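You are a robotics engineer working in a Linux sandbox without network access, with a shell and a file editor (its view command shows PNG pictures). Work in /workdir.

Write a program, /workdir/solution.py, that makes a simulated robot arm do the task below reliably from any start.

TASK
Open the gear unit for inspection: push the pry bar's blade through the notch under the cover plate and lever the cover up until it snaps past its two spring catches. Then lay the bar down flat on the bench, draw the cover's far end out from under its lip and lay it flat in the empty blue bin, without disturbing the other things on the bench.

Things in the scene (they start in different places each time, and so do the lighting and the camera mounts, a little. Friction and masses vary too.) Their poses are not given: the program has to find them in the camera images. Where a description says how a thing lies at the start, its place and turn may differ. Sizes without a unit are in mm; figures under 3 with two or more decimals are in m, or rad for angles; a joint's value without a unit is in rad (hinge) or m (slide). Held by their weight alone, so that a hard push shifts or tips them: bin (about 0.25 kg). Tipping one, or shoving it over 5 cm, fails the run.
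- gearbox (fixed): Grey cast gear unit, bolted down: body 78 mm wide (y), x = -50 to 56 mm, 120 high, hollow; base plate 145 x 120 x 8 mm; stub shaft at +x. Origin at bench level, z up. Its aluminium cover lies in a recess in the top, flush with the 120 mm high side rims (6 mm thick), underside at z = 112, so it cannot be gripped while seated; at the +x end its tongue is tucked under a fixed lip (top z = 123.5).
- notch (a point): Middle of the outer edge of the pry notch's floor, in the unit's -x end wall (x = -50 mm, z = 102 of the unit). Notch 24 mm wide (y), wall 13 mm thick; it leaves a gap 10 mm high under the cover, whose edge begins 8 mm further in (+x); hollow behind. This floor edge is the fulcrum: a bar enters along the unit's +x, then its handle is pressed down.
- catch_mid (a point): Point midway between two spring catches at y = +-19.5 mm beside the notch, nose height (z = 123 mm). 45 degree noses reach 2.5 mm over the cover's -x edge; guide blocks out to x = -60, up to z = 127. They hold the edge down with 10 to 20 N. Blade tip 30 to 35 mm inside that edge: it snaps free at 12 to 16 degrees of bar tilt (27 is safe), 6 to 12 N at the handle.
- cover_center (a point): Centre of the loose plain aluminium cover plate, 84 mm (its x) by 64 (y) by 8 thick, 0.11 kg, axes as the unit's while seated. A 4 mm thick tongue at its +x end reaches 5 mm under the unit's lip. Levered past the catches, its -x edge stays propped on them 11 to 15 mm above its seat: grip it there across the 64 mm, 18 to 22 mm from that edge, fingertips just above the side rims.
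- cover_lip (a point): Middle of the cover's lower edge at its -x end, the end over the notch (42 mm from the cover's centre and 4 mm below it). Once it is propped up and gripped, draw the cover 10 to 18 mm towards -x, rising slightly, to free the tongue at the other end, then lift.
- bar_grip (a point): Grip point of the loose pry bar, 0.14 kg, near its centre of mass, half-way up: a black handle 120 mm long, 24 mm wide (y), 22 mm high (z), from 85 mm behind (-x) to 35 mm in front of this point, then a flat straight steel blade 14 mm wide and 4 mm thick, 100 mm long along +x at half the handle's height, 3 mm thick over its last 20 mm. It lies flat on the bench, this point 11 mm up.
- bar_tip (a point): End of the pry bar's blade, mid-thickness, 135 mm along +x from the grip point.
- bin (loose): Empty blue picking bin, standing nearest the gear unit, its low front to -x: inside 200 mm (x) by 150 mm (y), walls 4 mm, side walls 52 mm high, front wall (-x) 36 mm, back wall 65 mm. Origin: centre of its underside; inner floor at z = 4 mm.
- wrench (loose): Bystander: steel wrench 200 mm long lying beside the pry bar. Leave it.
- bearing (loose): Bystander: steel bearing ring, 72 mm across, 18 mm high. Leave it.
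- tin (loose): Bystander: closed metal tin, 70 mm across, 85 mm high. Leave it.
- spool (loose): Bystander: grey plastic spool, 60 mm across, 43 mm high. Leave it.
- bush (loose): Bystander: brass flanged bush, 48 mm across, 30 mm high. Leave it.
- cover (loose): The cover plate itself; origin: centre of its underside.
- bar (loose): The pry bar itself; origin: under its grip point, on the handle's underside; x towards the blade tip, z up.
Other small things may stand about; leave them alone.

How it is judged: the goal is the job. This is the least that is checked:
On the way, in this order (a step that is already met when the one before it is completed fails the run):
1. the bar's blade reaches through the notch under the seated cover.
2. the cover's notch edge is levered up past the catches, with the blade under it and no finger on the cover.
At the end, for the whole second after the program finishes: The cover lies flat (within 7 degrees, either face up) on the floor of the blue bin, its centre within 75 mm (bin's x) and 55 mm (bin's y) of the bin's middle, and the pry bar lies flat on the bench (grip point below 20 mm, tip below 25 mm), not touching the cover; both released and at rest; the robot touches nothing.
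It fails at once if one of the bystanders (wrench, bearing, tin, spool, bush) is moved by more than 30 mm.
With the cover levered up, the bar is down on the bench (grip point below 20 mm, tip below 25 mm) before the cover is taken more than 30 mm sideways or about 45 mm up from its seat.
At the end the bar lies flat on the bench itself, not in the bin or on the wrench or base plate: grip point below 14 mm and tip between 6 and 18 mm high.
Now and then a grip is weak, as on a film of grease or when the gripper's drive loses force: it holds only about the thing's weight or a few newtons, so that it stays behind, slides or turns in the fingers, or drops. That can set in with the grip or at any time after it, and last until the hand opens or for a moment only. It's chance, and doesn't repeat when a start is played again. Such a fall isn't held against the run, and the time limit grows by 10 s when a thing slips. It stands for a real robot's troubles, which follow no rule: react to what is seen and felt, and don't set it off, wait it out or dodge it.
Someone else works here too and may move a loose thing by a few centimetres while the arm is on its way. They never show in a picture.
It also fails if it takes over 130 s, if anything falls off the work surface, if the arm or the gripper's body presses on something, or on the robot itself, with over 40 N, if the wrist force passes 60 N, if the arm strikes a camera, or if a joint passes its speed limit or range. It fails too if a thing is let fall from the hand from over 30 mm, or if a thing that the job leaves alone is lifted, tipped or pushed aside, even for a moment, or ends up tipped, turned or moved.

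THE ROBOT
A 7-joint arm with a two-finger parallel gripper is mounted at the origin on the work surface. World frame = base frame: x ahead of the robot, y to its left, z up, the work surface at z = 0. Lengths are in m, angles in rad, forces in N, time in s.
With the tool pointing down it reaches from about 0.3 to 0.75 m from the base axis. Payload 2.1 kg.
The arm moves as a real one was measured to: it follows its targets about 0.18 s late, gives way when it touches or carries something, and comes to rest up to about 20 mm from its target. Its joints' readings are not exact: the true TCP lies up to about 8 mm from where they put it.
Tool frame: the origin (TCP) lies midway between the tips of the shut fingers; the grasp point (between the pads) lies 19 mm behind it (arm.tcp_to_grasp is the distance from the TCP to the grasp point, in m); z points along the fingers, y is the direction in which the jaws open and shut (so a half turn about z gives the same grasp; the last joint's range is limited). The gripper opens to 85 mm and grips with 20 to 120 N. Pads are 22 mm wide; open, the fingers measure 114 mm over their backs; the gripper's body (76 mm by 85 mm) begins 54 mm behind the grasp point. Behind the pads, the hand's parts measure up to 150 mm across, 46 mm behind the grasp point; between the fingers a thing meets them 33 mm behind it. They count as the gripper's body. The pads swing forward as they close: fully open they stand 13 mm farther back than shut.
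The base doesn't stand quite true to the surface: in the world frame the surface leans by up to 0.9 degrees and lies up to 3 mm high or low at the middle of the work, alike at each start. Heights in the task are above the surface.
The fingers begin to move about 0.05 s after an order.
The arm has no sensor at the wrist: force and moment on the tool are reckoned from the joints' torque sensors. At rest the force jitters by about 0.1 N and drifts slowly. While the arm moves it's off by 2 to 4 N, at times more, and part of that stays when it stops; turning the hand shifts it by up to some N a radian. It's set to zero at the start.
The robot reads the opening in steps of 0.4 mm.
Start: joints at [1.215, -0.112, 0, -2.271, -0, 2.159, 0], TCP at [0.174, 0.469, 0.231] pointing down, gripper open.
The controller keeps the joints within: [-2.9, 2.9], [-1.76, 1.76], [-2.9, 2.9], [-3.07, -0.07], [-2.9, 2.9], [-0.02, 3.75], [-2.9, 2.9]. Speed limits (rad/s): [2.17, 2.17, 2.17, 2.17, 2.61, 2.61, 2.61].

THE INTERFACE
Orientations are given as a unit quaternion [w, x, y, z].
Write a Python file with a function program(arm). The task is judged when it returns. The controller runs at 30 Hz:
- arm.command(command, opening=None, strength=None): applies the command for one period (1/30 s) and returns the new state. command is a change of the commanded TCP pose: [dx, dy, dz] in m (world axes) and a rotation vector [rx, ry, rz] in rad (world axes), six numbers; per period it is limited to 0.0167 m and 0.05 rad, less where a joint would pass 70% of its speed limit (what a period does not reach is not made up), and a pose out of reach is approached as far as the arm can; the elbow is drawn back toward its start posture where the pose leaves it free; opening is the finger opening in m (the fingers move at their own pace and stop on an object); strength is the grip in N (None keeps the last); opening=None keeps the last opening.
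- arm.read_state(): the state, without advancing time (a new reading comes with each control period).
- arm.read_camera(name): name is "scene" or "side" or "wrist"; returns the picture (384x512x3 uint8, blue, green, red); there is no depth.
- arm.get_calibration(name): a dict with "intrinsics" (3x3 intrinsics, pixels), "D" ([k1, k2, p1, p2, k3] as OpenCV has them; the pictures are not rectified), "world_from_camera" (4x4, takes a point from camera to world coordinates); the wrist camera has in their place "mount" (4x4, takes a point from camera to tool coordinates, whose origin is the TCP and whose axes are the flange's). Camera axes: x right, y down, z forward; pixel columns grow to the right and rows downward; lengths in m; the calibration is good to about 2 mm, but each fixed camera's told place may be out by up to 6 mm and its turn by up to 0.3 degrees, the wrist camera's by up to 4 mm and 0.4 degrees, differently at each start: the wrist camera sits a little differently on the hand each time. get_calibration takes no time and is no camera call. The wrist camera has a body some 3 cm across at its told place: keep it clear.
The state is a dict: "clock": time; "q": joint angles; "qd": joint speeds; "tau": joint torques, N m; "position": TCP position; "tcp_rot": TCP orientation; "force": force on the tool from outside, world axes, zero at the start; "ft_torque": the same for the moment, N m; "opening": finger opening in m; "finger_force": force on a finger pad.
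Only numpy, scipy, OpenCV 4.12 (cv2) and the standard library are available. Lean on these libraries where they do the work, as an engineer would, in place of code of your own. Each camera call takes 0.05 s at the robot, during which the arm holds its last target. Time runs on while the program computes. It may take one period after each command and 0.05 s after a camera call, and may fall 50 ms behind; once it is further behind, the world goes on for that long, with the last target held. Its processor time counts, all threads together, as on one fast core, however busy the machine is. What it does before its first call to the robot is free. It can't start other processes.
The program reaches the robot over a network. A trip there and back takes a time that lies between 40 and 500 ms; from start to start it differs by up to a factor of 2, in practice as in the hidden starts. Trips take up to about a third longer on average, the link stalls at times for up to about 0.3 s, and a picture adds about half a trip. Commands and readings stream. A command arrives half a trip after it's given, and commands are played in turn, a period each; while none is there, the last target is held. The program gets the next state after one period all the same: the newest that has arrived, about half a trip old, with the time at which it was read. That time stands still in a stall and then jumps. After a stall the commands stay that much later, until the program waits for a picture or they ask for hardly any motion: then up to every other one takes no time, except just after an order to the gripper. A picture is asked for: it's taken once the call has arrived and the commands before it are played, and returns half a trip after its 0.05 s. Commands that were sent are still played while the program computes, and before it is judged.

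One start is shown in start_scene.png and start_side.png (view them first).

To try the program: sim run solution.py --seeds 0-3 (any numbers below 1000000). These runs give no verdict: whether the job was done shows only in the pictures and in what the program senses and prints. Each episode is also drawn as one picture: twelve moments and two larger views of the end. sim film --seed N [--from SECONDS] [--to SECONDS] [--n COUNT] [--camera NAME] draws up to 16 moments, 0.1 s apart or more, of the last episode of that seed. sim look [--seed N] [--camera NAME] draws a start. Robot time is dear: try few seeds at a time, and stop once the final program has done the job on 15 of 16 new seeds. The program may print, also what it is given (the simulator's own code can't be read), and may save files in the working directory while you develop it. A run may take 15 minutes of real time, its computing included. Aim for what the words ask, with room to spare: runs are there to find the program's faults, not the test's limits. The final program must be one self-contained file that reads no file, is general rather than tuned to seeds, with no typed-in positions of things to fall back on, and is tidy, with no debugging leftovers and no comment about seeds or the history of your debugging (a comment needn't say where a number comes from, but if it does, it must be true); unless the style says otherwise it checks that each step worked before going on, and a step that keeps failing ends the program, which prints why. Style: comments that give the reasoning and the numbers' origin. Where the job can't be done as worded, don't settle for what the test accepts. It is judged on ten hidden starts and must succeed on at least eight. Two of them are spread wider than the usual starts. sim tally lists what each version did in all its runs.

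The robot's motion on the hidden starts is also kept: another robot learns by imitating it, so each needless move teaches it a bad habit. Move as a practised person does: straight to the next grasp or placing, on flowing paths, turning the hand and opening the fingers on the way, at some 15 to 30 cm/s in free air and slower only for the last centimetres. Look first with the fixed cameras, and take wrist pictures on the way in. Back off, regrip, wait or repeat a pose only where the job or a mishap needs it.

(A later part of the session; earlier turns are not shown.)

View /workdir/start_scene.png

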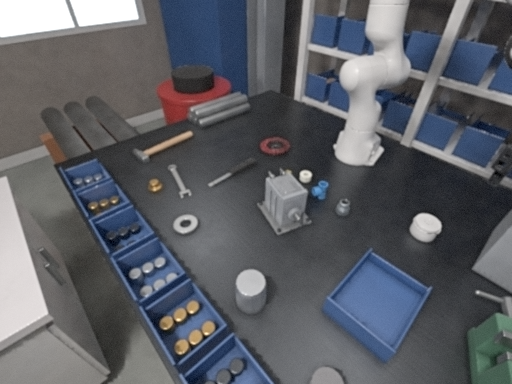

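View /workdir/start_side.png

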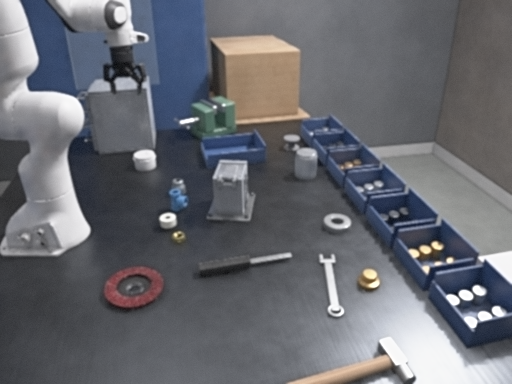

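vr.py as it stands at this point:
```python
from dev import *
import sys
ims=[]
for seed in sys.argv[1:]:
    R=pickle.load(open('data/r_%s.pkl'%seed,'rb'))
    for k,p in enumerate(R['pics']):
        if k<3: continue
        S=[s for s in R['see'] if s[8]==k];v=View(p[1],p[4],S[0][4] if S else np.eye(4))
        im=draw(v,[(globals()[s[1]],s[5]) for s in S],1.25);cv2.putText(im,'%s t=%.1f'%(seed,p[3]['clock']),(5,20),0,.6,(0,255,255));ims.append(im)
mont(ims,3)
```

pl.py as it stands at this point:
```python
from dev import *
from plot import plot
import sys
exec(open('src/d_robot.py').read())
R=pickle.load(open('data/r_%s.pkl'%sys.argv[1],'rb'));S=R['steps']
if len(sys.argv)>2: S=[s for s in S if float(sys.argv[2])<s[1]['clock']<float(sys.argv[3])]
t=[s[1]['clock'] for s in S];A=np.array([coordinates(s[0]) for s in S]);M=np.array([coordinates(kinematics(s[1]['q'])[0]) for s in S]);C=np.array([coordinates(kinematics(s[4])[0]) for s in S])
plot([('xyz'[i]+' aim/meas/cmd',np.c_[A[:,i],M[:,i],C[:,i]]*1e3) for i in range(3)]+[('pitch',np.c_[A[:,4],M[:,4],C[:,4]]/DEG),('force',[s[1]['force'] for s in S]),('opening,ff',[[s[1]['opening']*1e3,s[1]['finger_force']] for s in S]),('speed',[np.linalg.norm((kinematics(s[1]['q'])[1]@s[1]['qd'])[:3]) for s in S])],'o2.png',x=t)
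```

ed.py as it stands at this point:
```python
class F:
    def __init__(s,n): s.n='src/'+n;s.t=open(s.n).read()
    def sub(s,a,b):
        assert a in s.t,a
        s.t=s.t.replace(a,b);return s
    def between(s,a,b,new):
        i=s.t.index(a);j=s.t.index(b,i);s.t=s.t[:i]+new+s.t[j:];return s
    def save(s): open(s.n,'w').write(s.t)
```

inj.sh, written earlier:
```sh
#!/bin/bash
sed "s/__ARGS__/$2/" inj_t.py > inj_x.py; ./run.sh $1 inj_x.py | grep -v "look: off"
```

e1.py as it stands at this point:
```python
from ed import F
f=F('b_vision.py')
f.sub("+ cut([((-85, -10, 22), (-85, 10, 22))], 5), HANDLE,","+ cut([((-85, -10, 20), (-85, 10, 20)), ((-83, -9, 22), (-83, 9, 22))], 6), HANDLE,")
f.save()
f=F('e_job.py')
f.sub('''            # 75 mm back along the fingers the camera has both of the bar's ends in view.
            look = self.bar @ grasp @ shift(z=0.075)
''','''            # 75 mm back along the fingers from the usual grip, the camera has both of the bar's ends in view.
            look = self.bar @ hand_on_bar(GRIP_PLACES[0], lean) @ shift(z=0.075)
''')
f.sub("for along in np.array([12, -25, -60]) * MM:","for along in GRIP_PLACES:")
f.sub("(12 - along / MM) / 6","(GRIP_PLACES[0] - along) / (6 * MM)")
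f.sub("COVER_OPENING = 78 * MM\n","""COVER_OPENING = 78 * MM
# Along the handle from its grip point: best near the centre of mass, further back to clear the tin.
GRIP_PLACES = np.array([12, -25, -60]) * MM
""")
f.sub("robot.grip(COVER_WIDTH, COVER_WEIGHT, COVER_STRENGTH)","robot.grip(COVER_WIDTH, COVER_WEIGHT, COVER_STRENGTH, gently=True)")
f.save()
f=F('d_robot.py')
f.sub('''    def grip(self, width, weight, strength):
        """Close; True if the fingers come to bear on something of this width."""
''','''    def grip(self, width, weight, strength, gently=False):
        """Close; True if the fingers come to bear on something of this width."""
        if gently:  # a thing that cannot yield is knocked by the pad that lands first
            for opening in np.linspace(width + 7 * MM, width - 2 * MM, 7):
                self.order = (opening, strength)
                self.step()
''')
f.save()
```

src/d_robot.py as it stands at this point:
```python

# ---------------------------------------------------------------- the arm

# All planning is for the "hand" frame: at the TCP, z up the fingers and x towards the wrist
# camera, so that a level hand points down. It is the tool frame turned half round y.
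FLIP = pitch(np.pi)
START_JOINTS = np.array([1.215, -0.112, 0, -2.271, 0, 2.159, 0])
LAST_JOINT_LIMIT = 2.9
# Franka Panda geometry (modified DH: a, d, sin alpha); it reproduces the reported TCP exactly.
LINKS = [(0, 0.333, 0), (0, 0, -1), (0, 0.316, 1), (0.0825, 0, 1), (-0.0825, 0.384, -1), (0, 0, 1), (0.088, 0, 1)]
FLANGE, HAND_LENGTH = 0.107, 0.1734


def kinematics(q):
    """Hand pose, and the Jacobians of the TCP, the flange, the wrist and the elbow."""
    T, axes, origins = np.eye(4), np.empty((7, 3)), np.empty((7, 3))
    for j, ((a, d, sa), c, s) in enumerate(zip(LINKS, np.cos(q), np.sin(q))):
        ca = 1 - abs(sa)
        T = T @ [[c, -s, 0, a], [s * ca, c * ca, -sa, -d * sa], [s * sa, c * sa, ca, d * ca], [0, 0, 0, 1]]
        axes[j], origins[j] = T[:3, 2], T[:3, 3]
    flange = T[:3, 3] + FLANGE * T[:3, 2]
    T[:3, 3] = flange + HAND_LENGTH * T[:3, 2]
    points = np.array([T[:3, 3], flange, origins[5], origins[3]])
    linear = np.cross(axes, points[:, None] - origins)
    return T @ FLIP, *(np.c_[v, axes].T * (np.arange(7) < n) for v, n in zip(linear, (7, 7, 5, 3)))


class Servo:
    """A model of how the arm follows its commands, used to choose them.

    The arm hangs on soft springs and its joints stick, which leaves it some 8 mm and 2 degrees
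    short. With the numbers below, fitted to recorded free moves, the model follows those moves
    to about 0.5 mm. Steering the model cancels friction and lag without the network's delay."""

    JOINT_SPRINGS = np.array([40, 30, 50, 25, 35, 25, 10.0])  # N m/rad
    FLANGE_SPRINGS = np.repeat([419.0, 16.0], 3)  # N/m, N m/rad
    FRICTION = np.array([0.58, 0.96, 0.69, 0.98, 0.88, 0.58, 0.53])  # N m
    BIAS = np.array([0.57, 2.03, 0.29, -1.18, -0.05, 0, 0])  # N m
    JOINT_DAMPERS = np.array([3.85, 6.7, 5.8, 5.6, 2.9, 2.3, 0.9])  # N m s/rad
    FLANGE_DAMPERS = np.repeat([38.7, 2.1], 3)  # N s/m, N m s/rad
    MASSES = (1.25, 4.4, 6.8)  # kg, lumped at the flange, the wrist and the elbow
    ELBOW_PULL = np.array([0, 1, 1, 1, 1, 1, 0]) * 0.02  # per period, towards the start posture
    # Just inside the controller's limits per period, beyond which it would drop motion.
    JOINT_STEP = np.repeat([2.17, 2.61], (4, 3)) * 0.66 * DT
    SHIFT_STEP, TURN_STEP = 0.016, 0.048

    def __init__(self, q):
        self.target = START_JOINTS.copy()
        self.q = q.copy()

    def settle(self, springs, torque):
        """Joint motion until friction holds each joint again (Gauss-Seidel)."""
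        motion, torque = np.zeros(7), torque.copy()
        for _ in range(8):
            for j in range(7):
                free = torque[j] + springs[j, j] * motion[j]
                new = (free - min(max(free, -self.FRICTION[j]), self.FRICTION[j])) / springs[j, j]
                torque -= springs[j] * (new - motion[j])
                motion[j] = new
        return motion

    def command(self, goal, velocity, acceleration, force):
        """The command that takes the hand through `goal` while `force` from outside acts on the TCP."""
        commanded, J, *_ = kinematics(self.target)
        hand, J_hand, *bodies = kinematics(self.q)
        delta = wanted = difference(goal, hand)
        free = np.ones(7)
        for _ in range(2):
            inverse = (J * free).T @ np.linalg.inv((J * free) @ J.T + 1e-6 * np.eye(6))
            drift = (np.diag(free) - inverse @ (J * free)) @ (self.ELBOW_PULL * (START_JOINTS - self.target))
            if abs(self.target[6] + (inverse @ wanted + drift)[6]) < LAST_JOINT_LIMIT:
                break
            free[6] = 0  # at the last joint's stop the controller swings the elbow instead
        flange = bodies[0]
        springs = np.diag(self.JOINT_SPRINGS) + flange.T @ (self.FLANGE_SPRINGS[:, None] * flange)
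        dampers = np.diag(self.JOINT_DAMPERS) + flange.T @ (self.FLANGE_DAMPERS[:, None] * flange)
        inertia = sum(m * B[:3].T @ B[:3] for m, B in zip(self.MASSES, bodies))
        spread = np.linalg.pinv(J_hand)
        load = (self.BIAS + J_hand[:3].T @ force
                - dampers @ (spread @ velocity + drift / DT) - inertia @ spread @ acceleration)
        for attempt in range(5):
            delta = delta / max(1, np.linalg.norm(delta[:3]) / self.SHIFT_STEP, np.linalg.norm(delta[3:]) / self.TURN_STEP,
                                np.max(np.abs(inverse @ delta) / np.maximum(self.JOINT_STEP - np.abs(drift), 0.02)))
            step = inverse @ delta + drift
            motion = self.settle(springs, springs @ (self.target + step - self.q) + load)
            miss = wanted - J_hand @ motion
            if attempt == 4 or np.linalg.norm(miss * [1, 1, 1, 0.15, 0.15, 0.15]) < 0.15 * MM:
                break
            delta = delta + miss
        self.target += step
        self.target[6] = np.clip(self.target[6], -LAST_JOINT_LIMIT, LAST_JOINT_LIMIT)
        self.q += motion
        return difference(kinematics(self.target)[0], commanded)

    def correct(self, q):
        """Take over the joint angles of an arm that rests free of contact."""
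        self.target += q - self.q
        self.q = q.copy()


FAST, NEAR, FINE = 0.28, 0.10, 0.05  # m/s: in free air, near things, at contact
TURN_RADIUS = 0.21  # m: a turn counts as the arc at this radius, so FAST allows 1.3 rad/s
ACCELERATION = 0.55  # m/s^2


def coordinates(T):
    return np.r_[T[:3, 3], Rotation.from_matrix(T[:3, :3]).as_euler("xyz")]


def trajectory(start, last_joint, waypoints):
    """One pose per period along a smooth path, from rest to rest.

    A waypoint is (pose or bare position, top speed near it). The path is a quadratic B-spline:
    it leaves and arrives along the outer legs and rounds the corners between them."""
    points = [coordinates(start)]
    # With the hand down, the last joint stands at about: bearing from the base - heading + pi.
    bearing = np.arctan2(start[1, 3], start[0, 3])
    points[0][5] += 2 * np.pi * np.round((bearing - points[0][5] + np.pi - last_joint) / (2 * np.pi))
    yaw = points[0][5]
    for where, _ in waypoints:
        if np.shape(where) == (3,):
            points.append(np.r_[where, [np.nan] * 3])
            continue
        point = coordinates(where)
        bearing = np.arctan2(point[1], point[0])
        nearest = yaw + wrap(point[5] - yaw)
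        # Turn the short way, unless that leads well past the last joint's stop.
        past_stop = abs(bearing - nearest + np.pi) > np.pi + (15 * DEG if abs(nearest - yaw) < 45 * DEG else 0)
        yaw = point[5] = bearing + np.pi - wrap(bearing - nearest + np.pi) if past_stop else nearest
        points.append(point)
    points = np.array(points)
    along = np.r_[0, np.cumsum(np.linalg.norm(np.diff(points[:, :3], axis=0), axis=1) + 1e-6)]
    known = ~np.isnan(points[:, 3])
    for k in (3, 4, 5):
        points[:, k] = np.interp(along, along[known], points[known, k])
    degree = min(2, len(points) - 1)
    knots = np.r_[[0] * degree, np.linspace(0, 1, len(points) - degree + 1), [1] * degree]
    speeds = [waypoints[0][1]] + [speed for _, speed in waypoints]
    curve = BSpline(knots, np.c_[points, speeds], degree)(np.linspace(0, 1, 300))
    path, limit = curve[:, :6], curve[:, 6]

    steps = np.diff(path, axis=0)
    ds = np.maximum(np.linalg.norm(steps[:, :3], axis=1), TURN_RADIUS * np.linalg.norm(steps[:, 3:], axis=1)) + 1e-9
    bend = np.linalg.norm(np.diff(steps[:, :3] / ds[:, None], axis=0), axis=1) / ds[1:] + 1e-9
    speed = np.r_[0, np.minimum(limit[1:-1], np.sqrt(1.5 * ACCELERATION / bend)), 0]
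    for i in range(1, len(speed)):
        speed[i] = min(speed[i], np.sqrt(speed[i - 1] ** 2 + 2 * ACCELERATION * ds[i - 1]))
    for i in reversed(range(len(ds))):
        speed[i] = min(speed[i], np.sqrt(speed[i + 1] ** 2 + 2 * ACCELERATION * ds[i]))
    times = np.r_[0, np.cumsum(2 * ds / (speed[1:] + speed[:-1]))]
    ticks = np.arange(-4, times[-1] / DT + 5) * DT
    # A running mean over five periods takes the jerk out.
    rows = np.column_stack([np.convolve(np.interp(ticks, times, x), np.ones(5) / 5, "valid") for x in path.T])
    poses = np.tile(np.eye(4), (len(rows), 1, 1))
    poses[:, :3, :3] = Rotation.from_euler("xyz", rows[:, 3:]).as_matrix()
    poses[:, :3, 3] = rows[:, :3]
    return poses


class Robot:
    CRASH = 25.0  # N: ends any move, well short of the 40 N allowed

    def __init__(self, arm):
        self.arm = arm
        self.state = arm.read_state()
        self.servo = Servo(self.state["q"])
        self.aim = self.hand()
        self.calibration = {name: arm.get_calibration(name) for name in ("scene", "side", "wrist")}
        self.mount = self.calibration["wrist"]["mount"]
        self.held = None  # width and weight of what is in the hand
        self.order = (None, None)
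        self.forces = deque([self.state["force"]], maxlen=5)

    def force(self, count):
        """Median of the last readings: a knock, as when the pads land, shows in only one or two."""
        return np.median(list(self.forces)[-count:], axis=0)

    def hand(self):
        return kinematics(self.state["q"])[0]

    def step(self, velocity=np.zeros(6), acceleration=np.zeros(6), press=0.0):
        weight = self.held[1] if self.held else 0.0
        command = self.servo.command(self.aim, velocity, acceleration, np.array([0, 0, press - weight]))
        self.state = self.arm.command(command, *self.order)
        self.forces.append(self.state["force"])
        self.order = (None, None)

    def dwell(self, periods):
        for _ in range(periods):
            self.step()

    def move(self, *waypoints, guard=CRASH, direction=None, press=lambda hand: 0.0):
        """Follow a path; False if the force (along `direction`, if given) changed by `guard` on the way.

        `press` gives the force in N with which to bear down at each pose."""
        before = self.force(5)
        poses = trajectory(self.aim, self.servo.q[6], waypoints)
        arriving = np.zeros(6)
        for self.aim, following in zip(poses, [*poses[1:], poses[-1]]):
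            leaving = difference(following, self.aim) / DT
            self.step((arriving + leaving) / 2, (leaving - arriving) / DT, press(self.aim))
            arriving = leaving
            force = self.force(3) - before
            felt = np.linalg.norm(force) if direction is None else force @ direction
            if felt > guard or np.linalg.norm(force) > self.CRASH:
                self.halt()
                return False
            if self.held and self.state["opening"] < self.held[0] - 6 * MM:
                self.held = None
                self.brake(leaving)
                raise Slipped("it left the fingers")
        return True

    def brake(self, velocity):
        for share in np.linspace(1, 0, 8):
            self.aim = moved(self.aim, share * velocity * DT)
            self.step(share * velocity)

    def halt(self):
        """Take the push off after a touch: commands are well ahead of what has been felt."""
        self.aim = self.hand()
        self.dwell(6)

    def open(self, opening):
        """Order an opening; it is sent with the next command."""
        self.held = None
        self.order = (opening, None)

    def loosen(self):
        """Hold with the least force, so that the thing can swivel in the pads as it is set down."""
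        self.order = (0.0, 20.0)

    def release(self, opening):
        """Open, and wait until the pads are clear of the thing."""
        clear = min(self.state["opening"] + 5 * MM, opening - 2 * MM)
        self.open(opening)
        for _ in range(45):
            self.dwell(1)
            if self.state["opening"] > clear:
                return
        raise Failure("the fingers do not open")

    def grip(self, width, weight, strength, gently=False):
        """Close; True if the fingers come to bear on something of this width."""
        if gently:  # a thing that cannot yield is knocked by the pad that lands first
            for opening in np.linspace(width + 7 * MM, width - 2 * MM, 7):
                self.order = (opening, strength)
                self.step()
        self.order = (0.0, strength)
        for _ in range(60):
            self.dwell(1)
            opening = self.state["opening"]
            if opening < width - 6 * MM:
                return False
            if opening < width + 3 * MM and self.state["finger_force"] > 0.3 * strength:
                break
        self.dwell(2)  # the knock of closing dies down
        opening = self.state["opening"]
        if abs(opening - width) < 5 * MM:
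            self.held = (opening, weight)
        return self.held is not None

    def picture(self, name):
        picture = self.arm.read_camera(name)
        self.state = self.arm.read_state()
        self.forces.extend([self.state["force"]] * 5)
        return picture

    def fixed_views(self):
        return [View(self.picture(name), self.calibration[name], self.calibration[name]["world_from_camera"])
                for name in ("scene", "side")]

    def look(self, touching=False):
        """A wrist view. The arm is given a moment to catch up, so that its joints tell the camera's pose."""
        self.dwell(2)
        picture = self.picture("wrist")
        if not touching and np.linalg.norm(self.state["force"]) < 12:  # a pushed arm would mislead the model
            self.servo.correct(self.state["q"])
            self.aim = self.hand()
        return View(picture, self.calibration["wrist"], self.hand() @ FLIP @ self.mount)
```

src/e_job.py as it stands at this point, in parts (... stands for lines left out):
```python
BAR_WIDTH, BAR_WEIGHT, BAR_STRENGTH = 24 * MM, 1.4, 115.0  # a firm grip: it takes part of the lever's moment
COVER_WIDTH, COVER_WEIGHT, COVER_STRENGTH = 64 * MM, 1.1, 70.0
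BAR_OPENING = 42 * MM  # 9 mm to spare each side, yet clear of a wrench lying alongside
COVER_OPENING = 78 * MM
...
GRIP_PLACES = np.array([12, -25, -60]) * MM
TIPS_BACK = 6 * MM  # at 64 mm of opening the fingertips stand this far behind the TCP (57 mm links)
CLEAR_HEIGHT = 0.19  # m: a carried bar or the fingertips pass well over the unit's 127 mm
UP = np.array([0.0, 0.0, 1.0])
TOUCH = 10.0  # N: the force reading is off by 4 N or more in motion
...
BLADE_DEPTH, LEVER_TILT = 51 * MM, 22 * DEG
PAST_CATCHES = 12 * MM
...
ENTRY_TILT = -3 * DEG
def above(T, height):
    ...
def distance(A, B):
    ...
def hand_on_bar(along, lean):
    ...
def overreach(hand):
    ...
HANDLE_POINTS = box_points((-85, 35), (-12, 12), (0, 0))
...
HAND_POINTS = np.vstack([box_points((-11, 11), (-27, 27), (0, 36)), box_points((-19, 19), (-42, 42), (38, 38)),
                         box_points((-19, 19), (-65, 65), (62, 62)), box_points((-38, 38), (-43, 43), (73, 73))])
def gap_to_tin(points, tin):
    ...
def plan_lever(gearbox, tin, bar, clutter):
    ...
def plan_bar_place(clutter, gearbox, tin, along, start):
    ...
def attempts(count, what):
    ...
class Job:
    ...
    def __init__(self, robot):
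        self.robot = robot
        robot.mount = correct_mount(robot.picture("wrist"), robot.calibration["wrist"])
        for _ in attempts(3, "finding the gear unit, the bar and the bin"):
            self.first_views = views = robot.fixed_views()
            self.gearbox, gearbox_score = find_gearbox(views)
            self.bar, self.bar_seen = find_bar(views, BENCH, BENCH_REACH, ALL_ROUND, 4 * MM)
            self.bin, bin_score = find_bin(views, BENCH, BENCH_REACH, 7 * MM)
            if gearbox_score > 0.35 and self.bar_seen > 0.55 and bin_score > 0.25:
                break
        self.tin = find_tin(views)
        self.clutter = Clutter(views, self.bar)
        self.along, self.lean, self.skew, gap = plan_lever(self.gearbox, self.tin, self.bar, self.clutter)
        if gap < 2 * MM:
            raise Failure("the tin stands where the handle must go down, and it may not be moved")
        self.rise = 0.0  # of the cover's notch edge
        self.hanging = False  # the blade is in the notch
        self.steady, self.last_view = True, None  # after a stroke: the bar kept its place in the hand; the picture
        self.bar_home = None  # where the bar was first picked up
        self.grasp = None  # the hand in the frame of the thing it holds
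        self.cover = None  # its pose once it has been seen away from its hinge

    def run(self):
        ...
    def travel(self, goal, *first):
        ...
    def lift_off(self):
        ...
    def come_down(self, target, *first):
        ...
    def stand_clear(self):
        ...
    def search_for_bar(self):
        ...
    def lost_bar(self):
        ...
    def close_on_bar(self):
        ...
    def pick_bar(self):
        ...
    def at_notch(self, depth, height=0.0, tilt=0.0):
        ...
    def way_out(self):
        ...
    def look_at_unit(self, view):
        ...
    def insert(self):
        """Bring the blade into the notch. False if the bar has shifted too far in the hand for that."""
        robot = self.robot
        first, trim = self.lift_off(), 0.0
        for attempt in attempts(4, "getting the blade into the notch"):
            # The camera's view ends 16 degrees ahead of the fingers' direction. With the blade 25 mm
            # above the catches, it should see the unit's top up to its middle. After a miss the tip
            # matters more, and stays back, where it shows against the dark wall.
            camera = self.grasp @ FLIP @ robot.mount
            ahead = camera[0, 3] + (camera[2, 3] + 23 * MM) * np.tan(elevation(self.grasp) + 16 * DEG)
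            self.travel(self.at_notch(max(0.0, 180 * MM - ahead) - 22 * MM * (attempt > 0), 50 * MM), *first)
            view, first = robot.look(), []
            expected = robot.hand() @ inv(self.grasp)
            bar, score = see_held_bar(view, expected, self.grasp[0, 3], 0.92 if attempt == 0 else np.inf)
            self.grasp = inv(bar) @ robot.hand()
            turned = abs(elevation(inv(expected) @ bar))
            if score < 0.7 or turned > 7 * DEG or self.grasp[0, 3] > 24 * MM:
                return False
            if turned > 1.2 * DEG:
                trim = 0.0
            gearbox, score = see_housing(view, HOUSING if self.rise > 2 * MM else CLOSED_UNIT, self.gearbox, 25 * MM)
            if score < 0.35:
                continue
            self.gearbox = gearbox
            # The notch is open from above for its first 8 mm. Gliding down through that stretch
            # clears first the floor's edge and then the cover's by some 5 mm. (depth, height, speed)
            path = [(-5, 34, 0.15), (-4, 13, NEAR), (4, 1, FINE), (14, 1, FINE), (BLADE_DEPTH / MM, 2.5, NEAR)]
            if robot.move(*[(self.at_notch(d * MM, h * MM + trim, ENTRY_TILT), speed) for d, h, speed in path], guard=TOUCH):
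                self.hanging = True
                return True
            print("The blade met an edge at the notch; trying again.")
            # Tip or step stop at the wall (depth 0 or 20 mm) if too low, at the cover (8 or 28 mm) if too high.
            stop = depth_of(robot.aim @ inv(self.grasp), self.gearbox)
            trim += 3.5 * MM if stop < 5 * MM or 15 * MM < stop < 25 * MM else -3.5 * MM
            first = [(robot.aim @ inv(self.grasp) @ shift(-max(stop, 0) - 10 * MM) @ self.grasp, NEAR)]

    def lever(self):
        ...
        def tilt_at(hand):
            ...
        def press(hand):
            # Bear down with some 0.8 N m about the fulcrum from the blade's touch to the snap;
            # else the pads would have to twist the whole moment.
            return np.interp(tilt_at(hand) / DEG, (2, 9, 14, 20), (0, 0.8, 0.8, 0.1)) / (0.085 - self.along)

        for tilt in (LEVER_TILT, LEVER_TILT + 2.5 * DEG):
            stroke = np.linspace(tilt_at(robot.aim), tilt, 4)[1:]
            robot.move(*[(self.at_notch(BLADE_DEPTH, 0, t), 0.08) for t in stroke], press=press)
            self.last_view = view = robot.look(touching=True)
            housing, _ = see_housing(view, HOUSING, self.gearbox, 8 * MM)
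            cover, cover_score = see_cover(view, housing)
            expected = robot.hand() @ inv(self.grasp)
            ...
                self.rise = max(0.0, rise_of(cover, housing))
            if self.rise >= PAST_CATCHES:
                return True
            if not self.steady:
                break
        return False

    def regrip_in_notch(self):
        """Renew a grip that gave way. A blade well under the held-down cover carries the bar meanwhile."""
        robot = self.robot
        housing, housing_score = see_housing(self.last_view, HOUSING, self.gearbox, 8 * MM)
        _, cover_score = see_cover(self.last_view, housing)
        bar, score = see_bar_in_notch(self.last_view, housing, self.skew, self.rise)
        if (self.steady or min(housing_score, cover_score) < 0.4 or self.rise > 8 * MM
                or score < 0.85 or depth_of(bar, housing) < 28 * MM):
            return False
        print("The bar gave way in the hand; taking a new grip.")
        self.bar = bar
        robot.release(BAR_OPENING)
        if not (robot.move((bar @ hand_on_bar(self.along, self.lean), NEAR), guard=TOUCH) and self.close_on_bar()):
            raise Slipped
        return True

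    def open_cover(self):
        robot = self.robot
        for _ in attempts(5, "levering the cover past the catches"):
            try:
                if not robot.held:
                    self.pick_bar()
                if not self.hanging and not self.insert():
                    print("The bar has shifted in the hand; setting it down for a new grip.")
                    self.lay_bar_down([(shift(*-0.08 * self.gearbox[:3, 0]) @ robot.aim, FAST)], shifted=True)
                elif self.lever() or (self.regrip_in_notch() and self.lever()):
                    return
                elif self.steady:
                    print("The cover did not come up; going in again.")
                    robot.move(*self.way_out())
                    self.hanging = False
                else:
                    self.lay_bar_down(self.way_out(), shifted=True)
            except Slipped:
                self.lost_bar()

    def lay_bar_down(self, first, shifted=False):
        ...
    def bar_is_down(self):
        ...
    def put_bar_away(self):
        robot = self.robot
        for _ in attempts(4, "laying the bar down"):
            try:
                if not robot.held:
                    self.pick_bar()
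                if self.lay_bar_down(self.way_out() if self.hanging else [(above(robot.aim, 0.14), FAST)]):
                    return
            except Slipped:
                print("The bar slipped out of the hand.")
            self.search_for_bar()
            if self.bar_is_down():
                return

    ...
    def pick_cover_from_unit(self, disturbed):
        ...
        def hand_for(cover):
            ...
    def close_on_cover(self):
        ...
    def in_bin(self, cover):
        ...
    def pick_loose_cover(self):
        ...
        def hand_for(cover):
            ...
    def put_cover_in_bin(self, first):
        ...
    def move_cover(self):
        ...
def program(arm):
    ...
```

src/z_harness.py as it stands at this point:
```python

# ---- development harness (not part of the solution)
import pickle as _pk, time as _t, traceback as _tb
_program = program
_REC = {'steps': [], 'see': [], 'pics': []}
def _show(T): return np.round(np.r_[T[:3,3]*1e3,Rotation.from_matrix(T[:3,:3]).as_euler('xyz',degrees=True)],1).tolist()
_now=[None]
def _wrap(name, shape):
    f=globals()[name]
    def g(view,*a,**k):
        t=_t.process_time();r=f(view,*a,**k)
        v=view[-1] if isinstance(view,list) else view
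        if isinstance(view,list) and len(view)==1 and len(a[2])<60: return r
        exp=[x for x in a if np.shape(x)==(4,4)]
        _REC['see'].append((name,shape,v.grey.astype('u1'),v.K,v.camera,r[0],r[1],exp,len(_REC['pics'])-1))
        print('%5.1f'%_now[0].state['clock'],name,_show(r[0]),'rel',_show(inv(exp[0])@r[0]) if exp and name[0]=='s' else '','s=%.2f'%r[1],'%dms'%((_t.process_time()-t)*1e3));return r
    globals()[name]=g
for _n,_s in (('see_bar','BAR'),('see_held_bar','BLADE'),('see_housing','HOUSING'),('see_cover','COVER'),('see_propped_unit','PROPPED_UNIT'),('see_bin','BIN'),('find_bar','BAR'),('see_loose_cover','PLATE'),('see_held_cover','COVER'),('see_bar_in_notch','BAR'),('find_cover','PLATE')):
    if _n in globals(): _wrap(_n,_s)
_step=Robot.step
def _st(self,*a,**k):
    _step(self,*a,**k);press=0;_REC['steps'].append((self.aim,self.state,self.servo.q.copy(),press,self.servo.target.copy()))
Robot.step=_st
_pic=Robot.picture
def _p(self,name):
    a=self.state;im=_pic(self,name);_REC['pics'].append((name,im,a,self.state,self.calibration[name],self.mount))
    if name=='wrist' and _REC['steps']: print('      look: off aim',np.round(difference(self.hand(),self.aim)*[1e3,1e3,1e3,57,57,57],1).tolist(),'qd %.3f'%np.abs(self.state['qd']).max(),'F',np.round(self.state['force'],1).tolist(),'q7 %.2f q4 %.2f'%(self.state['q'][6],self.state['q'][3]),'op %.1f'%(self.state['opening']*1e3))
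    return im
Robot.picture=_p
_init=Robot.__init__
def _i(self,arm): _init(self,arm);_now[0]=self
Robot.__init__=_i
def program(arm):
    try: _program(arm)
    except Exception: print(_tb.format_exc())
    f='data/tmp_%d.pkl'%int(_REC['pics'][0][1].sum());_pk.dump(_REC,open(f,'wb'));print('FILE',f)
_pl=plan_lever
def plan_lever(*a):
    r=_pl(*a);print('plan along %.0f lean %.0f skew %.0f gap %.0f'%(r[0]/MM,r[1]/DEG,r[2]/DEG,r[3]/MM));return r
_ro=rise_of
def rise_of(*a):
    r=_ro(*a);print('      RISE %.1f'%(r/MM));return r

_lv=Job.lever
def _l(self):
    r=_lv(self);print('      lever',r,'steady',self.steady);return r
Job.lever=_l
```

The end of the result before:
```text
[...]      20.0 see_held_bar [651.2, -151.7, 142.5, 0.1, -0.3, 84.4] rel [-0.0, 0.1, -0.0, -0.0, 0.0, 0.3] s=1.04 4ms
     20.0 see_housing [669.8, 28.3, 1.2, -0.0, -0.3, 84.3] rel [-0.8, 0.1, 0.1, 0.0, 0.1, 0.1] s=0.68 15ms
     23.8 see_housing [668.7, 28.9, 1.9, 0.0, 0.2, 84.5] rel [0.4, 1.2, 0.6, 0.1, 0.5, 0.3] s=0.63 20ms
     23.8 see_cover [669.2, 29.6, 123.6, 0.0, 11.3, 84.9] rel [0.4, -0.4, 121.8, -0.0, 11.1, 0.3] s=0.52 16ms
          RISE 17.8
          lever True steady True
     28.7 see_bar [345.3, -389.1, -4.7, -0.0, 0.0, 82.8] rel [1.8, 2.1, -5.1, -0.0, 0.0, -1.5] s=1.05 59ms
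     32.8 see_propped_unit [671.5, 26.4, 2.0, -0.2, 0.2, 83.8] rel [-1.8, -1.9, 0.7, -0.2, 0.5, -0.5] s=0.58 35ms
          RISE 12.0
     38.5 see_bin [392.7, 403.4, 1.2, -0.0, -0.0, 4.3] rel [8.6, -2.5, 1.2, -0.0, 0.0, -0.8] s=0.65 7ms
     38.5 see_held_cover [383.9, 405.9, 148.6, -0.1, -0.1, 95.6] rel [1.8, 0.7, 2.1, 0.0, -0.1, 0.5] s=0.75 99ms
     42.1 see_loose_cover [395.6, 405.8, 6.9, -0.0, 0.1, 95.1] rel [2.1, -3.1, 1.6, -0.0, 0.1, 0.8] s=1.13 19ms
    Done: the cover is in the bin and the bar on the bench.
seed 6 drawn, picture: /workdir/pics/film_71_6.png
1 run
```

```bash
cd /workdir; python3 vr.py 5; python3 pl.py 5 11 24; sim film --seed 5 --from 14 --to 23.2 --n 16 --camera wrist
```

View /workdir/o.png

View /workdir/o2.png

```text
picture: /workdir/pics/part_1_5.png
```

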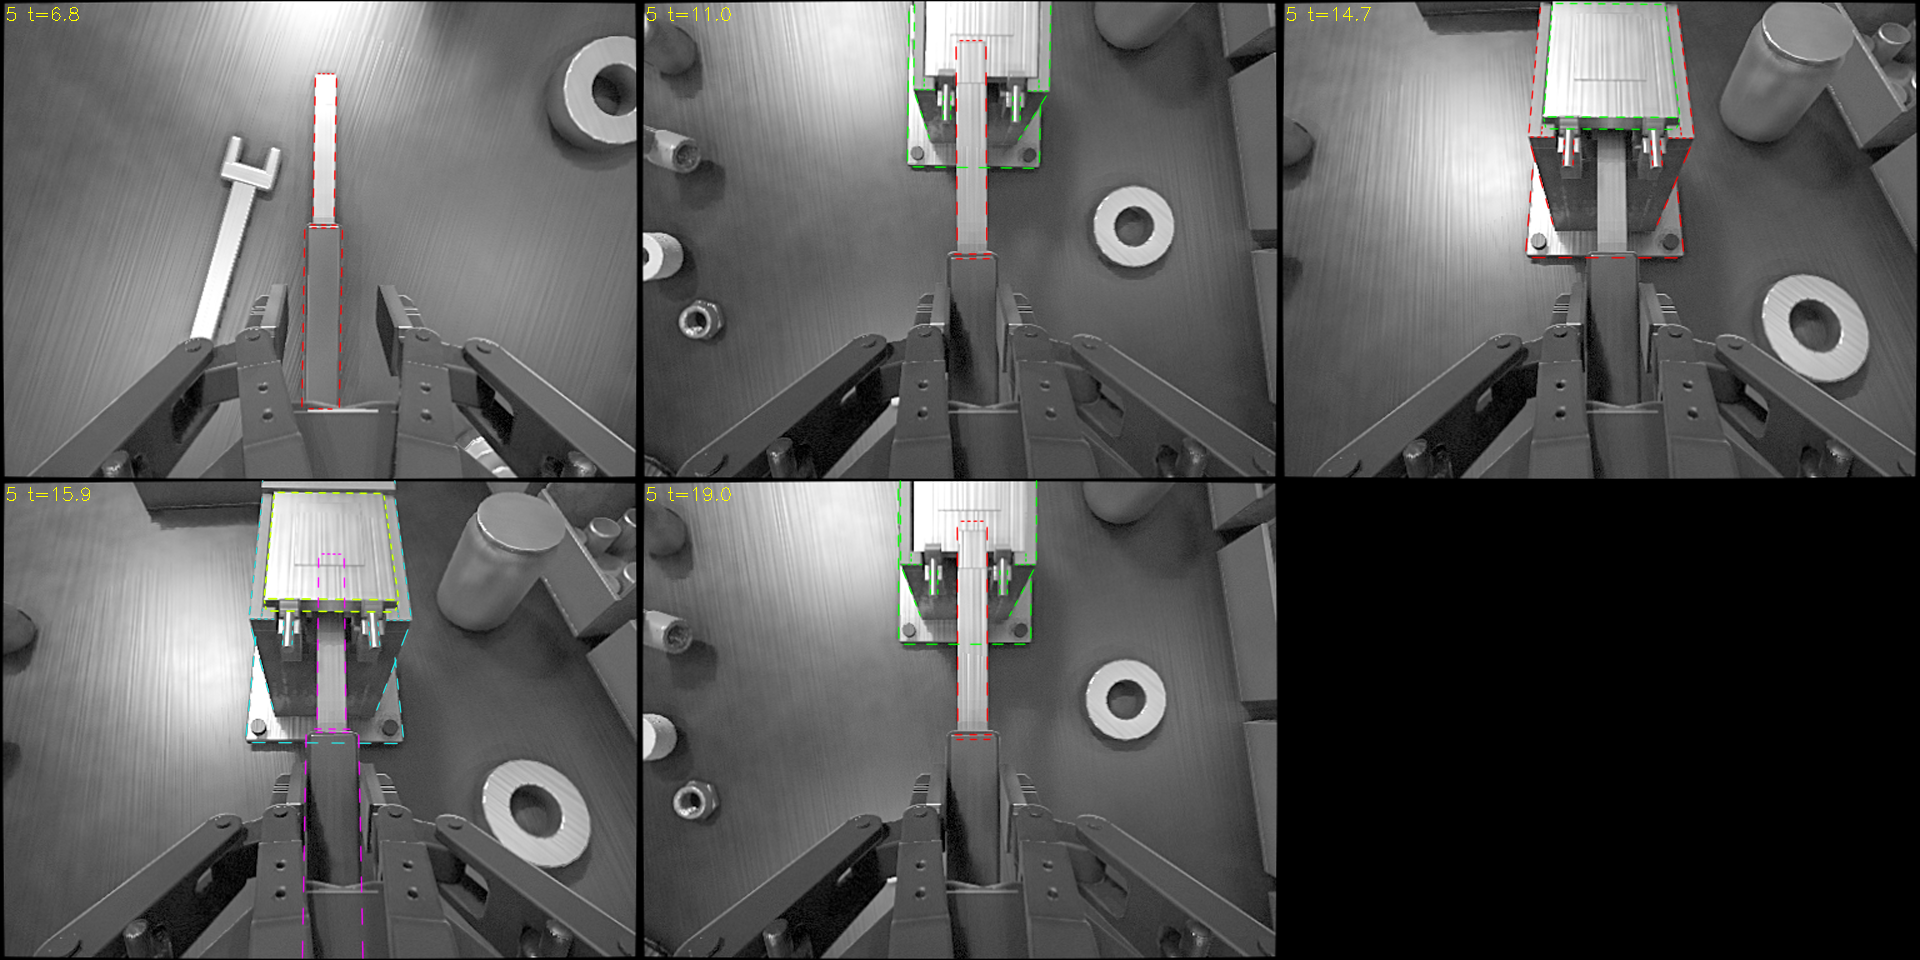

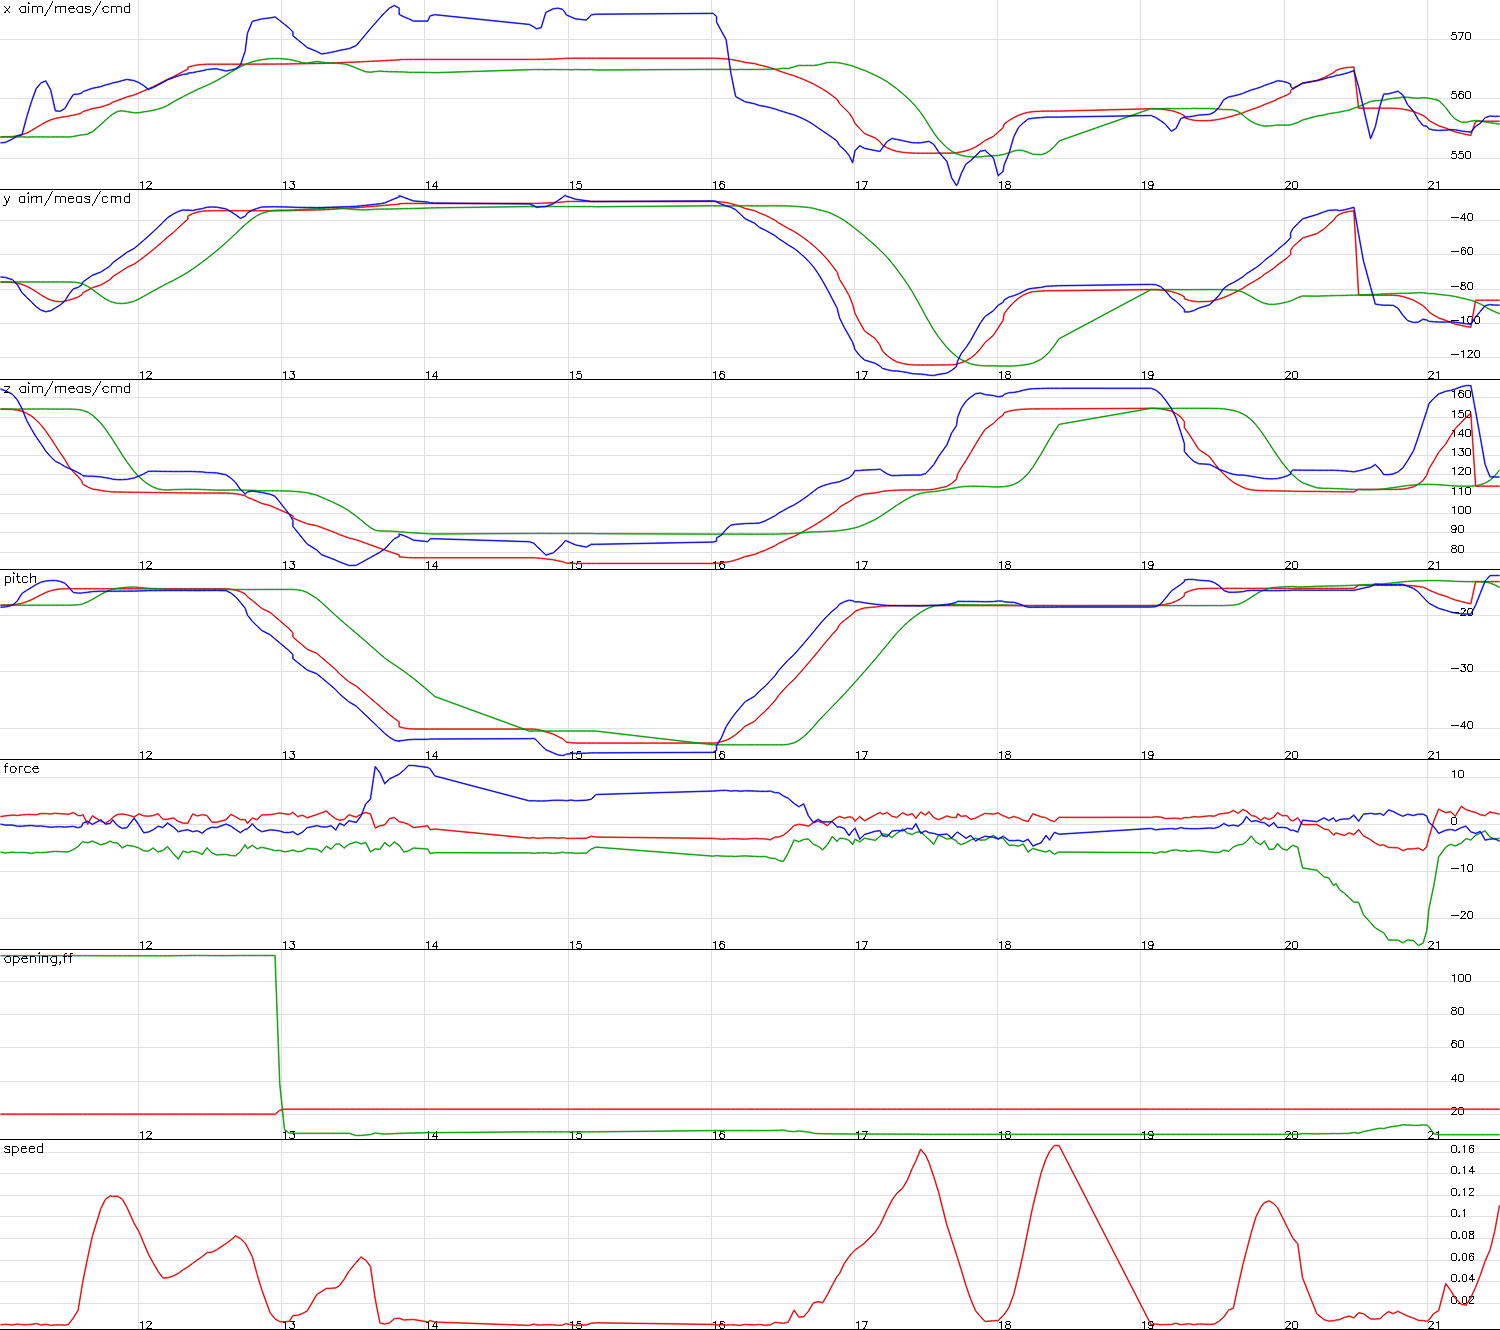

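```bash
cd /workdir; cat > e1.py <<'E'
from ed import F
f=F('d_robot.py')
f.sub('''                self.halt()
                return False
            if self.held and self.state["opening"] < self.held[0] - 6 * MM:
                self.held = None
                self.brake(leaving)
                raise Slipped("it left the fingers")
        return True

    def brake(self, velocity):
        for share in np.linspace(1, 0, 8):
            self.aim = moved(self.aim, share * velocity * DT)
            self.step(share * velocity)

    def halt(self):
        """Take the push off after a touch: commands are well ahead of what has been felt."""
        self.aim = self.hand()
        self.dwell(6)
''','''                self.halt(before)
                return False
            self.check_grip(leaving)
        return True

    def check_grip(self, velocity=np.zeros(6)):
        """If the fingers have closed on nothing, come to a stop and raise Slipped."""
        if self.held and self.state["opening"] < self.held[0] - 6 * MM:
            self.held = None
            for share in np.linspace(1, 0, 8):
                self.aim = moved(self.aim, share * velocity * DT)
                self.step(share * velocity)
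            raise Slipped

    def halt(self, free_force):
        """Take the push off after a touch. Commands are up to a second ahead of what has been felt,
        so wait for the force to fall, or the next move would take its falling for a touch."""
        self.aim = self.hand()
        self.dwell(6)
        for _ in range(24):
            if np.linalg.norm(self.force(3) - free_force) < 6.0:
                break
            self.step()
''')
f.sub('''        picture = self.picture("wrist")
        if not touching''','''        picture = self.picture("wrist")
        self.check_grip()
        if not touching''')
f.save()
f=F('e_job.py')
f.sub("self.steady, self.last_view = True, None  # after a stroke: the bar kept its place in the hand; the picture\n","self.last_view = None  # the picture after the last stroke of the lever\n")
f.sub("if score < 0.7 or turned > 7 * DEG or","if score < 0.85 or turned > 5 * DEG or")
f.between("            expected = robot.hand() @ inv(self.grasp)\n            bar, score = best_fit(view, STUB","    def regrip_in_notch",'''            # A bar that swivels in the pads holds the hand back; one that slides shows at its shoulder.
            expected = robot.hand() @ inv(self.grasp)
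            bar, score = best_fit(view, STUB, [expected], (2, 1.5, 1, 0.3, 0.4, 1))
            firm = (robot.hand()[2, 3] - robot.aim[2, 3] < 5 * MM and score > 0.8 and distance(bar, expected) < 2.5 * MM
                    and robot.state["finger_force"] > BAR_STRENGTH / 2)
            if cover_score > 0.3:
                self.rise = max(0.0, rise_of(cover, housing))
            else:
                # Held far back, the cover is out of view. A firmly held bar that went all the way down
                # has raised it; if not, gripping the cover fails and tells so.
                self.rise = PAST_CATCHES if firm else 0.0
            if self.rise >= PAST_CATCHES or not firm:
                break
        return self.rise >= PAST_CATCHES

''')
f.sub('''        if (self.steady or min(housing_score, cover_score) < 0.4 or self.rise > 8 * MM
                or score < 0.85 or depth_of(bar, housing) < 28 * MM):
''','''        if min(housing_score, cover_score) < 0.4 or self.rise > 8 * MM or score < 0.85 or depth_of(bar, housing) < 28 * MM:
''')
f.between("                elif self.steady:","            except Slipped:\n                self.lost_bar()",'''                else:
                    print("The cover did not come up; setting the bar down for a new grip.")
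                    self.lay_bar_down(self.way_out(), shifted=True)
''')
f.save()
f=F('z_harness.py');f.sub(",'steady',self.steady","");f.save()
E
python3 e1.py;  ./inj.sh 5 "'lever',-1,0.1"; ./inj.sh 8 "'put_cover_in_bin',0,0.1"; ./inj.sh 9 "'put_cover_in_bin',62,'drop'"
```

```text
seed 5: ran (35.45 s, 1.3 s of it while the program computed)
  peaks (forces smoothed over 0.04 s; joint_speed as a share of its limit): {'wrist_N': 11.09, 'joint_speed': 0.35}
  printed:
      1.7 find_bar [554.2, -225.7, 0.0, 0.0, -0.0, 107.0] rel  s=1.13 423ms
    plan along 12 lean 18 skew 0 gap 175
      6.8 see_bar [553.6, -233.2, -0.3, -0.0, -0.0, 106.1] rel [-7.0, 2.8, -0.3, -0.0, -0.0, -0.9] s=1.17 55ms
     11.2 see_held_bar [551.7, -87.4, 143.9, 0.0, -0.1, 81.5] rel [-0.3, 0.2, 0.0, -0.0, -0.0, 0.2] s=1.10 0ms
     11.2 see_housing [585.7, 86.5, 1.2, -0.1, -0.0, 80.6] rel [-4.2, -5.1, 1.2, -0.1, -0.0, -0.7] s=0.67 19ms
    INJECT 0.1 12.7 [562.4, -56.4, 112.0, -0.2, -14.9, 80.5]
       ff 54.0 op 22.9
       ff 6.6 op 24.0
       ff 4.7 op 24.0
     14.8 see_housing [583.2, 88.1, 2.2, 0.4, 0.0, 80.7] rel [1.1, 2.7, 1.1, 0.5, 0.0, 0.1] s=0.72 15ms
     14.8 see_cover [584.1, 88.2, 116.5, 0.4, 2.4, 80.8] rel [0.2, -0.2, 114.2, 0.0, 2.4, 0.1] s=0.67 19ms
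          RISE 4.0
          lever False
     14.8 see_housing [583.2, 88.1, 2.2, 0.4, 0.0, 80.7] rel [1.1, 2.7, 1.1, 0.5, 0.0, 0.1] s=0.72 16ms
     14.8 see_cover [584.1, 88.2, 116.5, 0.4, 2.4, 80.8] rel [0.2, -0.2, 114.2, 0.0, 2.4, 0.1] s=0.67 19ms
     14.8 see_bar_in_notch [561.8, -44.0, 78.6, 0.3, -11.1, 80.8] rel [-133.8, 0.3, 76.4, -0.0, -11.1, 0.2] s=1.23 20ms
    The bar gave way in the hand; taking a new grip.
     18.4 see_housing [584.5, 88.5, 2.8, 0.3, 0.0, 80.9] rel [1.7, 1.5, 1.6, 0.4, 0.0, 0.3] s=0.64 20ms
     18.4 see_cover [586.0, 89.8, 125.5, 0.4, 12.5, 81.2] rel [1.6, -0.6, 122.8, 0.0, 12.5, 0.3] s=0.64 16ms
          RISE 19.8
          lever True
     22.4 see_bar [388.0, -195.6, -0.1, -0.0, 0.0, 78.9] rel [15.3, -1.7, 0.3, -0.0, 0.0, -1.8] s=1.10 55ms
     25.6 see_propped_unit [587.6, 86.0, 2.1, -0.4, -0.6, 80.5] rel [-0.2, -1.9, 0.9, -0.2, -0.6, -0.2] s=0.64 35ms
          RISE 12.0
     30.3 see_bin [540.7, 390.4, 2.2, -0.0, -0.0, -4.6] rel [9.1, -2.1, 2.2, 0.0, -0.0, 0.3] s=0.65 4ms
     30.3 see_held_cover [532.6, 395.8, 146.1, 0.1, 0.3, 85.2] rel [2.4, 0.2, 1.8, -0.0, 0.4, 0.1] s=0.73 111ms
     33.9 see_loose_cover [544.2, 391.9, 8.1, -0.0, 0.1, 85.9] rel [1.8, -3.4, 2.0, -0.0, 0.1, 0.4] s=1.11 23ms
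    Done: the cover is in the bin and the bar on the bench.
seed 5 drawn, picture: /workdir/pics/film_72_5.png
1 run
seed 8: ran (40.45 s, 1.28 s of it while the program computed)
  peaks (forces smoothed over 0.04 s; joint_speed as a share of its limit): {'wrist_N': 11.15, 'joint_speed': 0.51}; upsets: ['bar was moved 16 mm at 5.8 s']
  printed:
      1.4 find_bar [368.4, -314.3, -0.0, 0.0, -0.0, 4.1] rel  s=1.02 407ms
    plan along 12 lean 18 skew 0 gap 92
      6.8 see_bar [377.5, -299.3, 0.3, 0.0, -0.0, 2.3] rel [10.2, 14.4, 0.3, 0.0, -0.0, -1.7] s=1.32 55ms
    The bar slipped out of the hand.
     11.4 see_bar [380.2, -301.7, -0.7, -0.0, -0.0, 2.8] rel [2.5, -2.5, -1.1, 0.0, -0.0, 0.4] s=1.27 55ms
    The bar slipped out of the hand.
     15.8 see_bar [380.6, -302.8, -0.9, -0.0, 0.0, 3.4] rel [0.4, -1.1, -0.2, -0.0, 0.0, 0.6] s=1.27 51ms
     20.9 see_held_bar [566.4, -17.0, 140.9, -0.0, 0.3, 104.3] rel [0.6, -0.1, 0.0, 0.0, -0.0, -0.1] s=1.08 0ms
     20.9 see_housing [524.5, 165.5, 0.2, 0.0, -0.4, 102.1] rel [-0.1, -4.0, 0.2, 0.0, -0.4, -2.2] s=0.62 19ms
     24.5 see_housing [523.3, 168.1, 2.1, -0.1, 0.1, 101.9] rel [2.8, 0.6, 1.9, -0.1, 0.5, -0.1] s=0.58 19ms
     24.5 see_cover [522.7, 168.5, 123.7, -0.1, 11.1, 102.0] rel [0.2, 0.4, 121.6, -0.0, 11.0, 0.1] s=0.52 23ms
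          RISE 17.6
          lever True
     28.1 see_bar [605.3, -82.9, -1.2, -0.0, 0.0, 101.9] rel [1.5, -4.0, -1.5, -0.0, 0.0, -0.2] s=1.34 51ms
     30.9 see_propped_unit [526.2, 164.5, 1.9, -0.1, 0.1, 101.6] rel [-1.4, -1.5, 1.7, -0.1, 0.4, -0.4] s=0.62 31ms
          RISE 12.0
    INJECT 0.1 32.4 [531.1, 143.6, 121.1, -0.4, 0.1, 101.7]
       ff 7.0 op 64.0
       ff 6.4 op 64.0
       ff 6.4 op 64.0
       ff 6.4 op 64.0
       ff 6.4 op 64.0
     35.4 see_bin [344.0, 393.2, 0.1, 0.0, 0.0, -4.2] rel [7.0, 5.4, 0.1, 0.0, -0.0, -2.7] s=0.64 7ms
     35.4 see_held_cover [337.5, 392.2, 146.8, 0.0, 1.3, 89.2] rel [4.0, 0.2, 2.1, 0.0, 1.4, 0.7] s=0.78 107ms
       ff 6.4 op 64.0
       ff 6.4 op 64.0
     39.0 see_loose_cover [349.1, 398.6, 6.9, -0.0, 0.1, 86.2] rel [5.8, -4.7, 2.8, -0.0, 0.1, 0.4] s=1.13 19ms
    Done: the cover is in the bin and the bar on the bench.
seed 8 drawn, picture: /workdir/pics/film_73_8.png
1 run
seed 9: ran (38.88 s, 1.44 s of it while the program computed)
  peaks (forces smoothed over 0.04 s; joint_speed as a share of its limit): {'wrist_N': 19.05, 'joint_speed': 0.4}; upsets: ['bar was moved 22 mm at 5.1 s']
  printed:
      1.1 find_bar [526.2, -258.6, 0.0, 0.0, 0.0, 130.3] rel  s=1.07 407ms
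    plan along 12 lean 18 skew 0 gap 279
      6.1 see_bar [510.3, -277.7, 2.3, 0.0, 0.0, 129.9] rel [-4.3, 24.4, 2.3, 0.0, 0.0, -0.4] s=1.12 55ms
     10.1 see_held_bar [562.8, -143.7, 144.9, -0.0, -0.0, 103.0] rel [-0.3, 0.3, 0.1, -0.0, -0.0, 0.7] s=1.05 3ms
     10.1 see_housing [533.7, 28.9, 0.4, -0.3, 0.1, 101.0] rel [-7.9, -6.4, 0.4, -0.3, 0.1, -1.4] s=0.61 19ms
     13.7 see_housing [531.7, 29.8, 1.3, 0.3, 0.2, 101.6] rel [1.3, 1.9, 0.9, 0.6, 0.1, 0.5] s=0.58 19ms
     13.7 see_cover [532.0, 31.9, 121.9, 0.3, 10.5, 101.8] rel [1.6, -0.2, 120.6, -0.0, 10.3, 0.2] s=0.63 15ms
          RISE 16.1
          lever True
     17.8 see_bar [337.2, -328.1, -0.0, 0.0, 0.0, 86.7] rel [-1.2, -1.0, -2.3, 0.0, 0.0, 0.7] s=1.19 74ms
     21.1 see_propped_unit [535.1, 27.0, 0.8, -0.2, -0.0, 101.4] rel [-2.1, -1.0, 0.3, 0.1, -0.2, 0.3] s=0.61 35ms
          RISE 12.0
    INJECT drop 24.6 [507.9, 155.1, 164.2, -0.1, -1.8, 94.9]
    The cover slipped out of the hand.
     27.9 find_cover [467.4, 307.6, 0.0, 0.0, -0.0, 82.5] rel  s=1.41 91ms
     29.8 see_loose_cover [479.2, 302.6, 5.3, -3.4, -7.5, 84.1] rel [-3.4, -12.3, 5.3, -3.4, -7.5, 1.5] s=1.03 92ms
     33.9 see_bin [473.4, 438.6, -1.6, 0.0, 0.0, -6.0] rel [14.8, 1.0, -1.6, 0.0, -0.0, 0.0] s=0.58 8ms
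     33.9 see_held_cover [459.0, 444.9, 142.8, -0.0, 6.5, 83.4] rel [5.3, 0.0, -1.2, -0.1, 6.4, -0.6] s=0.62 111ms
     37.3 see_loose_cover [481.1, 447.0, 11.3, -1.1, -0.5, 83.1] rel [9.2, -6.8, 8.9, -1.1, -0.5, -0.9] s=1.11 90ms
    Done: the cover is in the bin and the bar on the bench.
seed 9 drawn, picture: /workdir/pics/film_74_9.png
1 run
```

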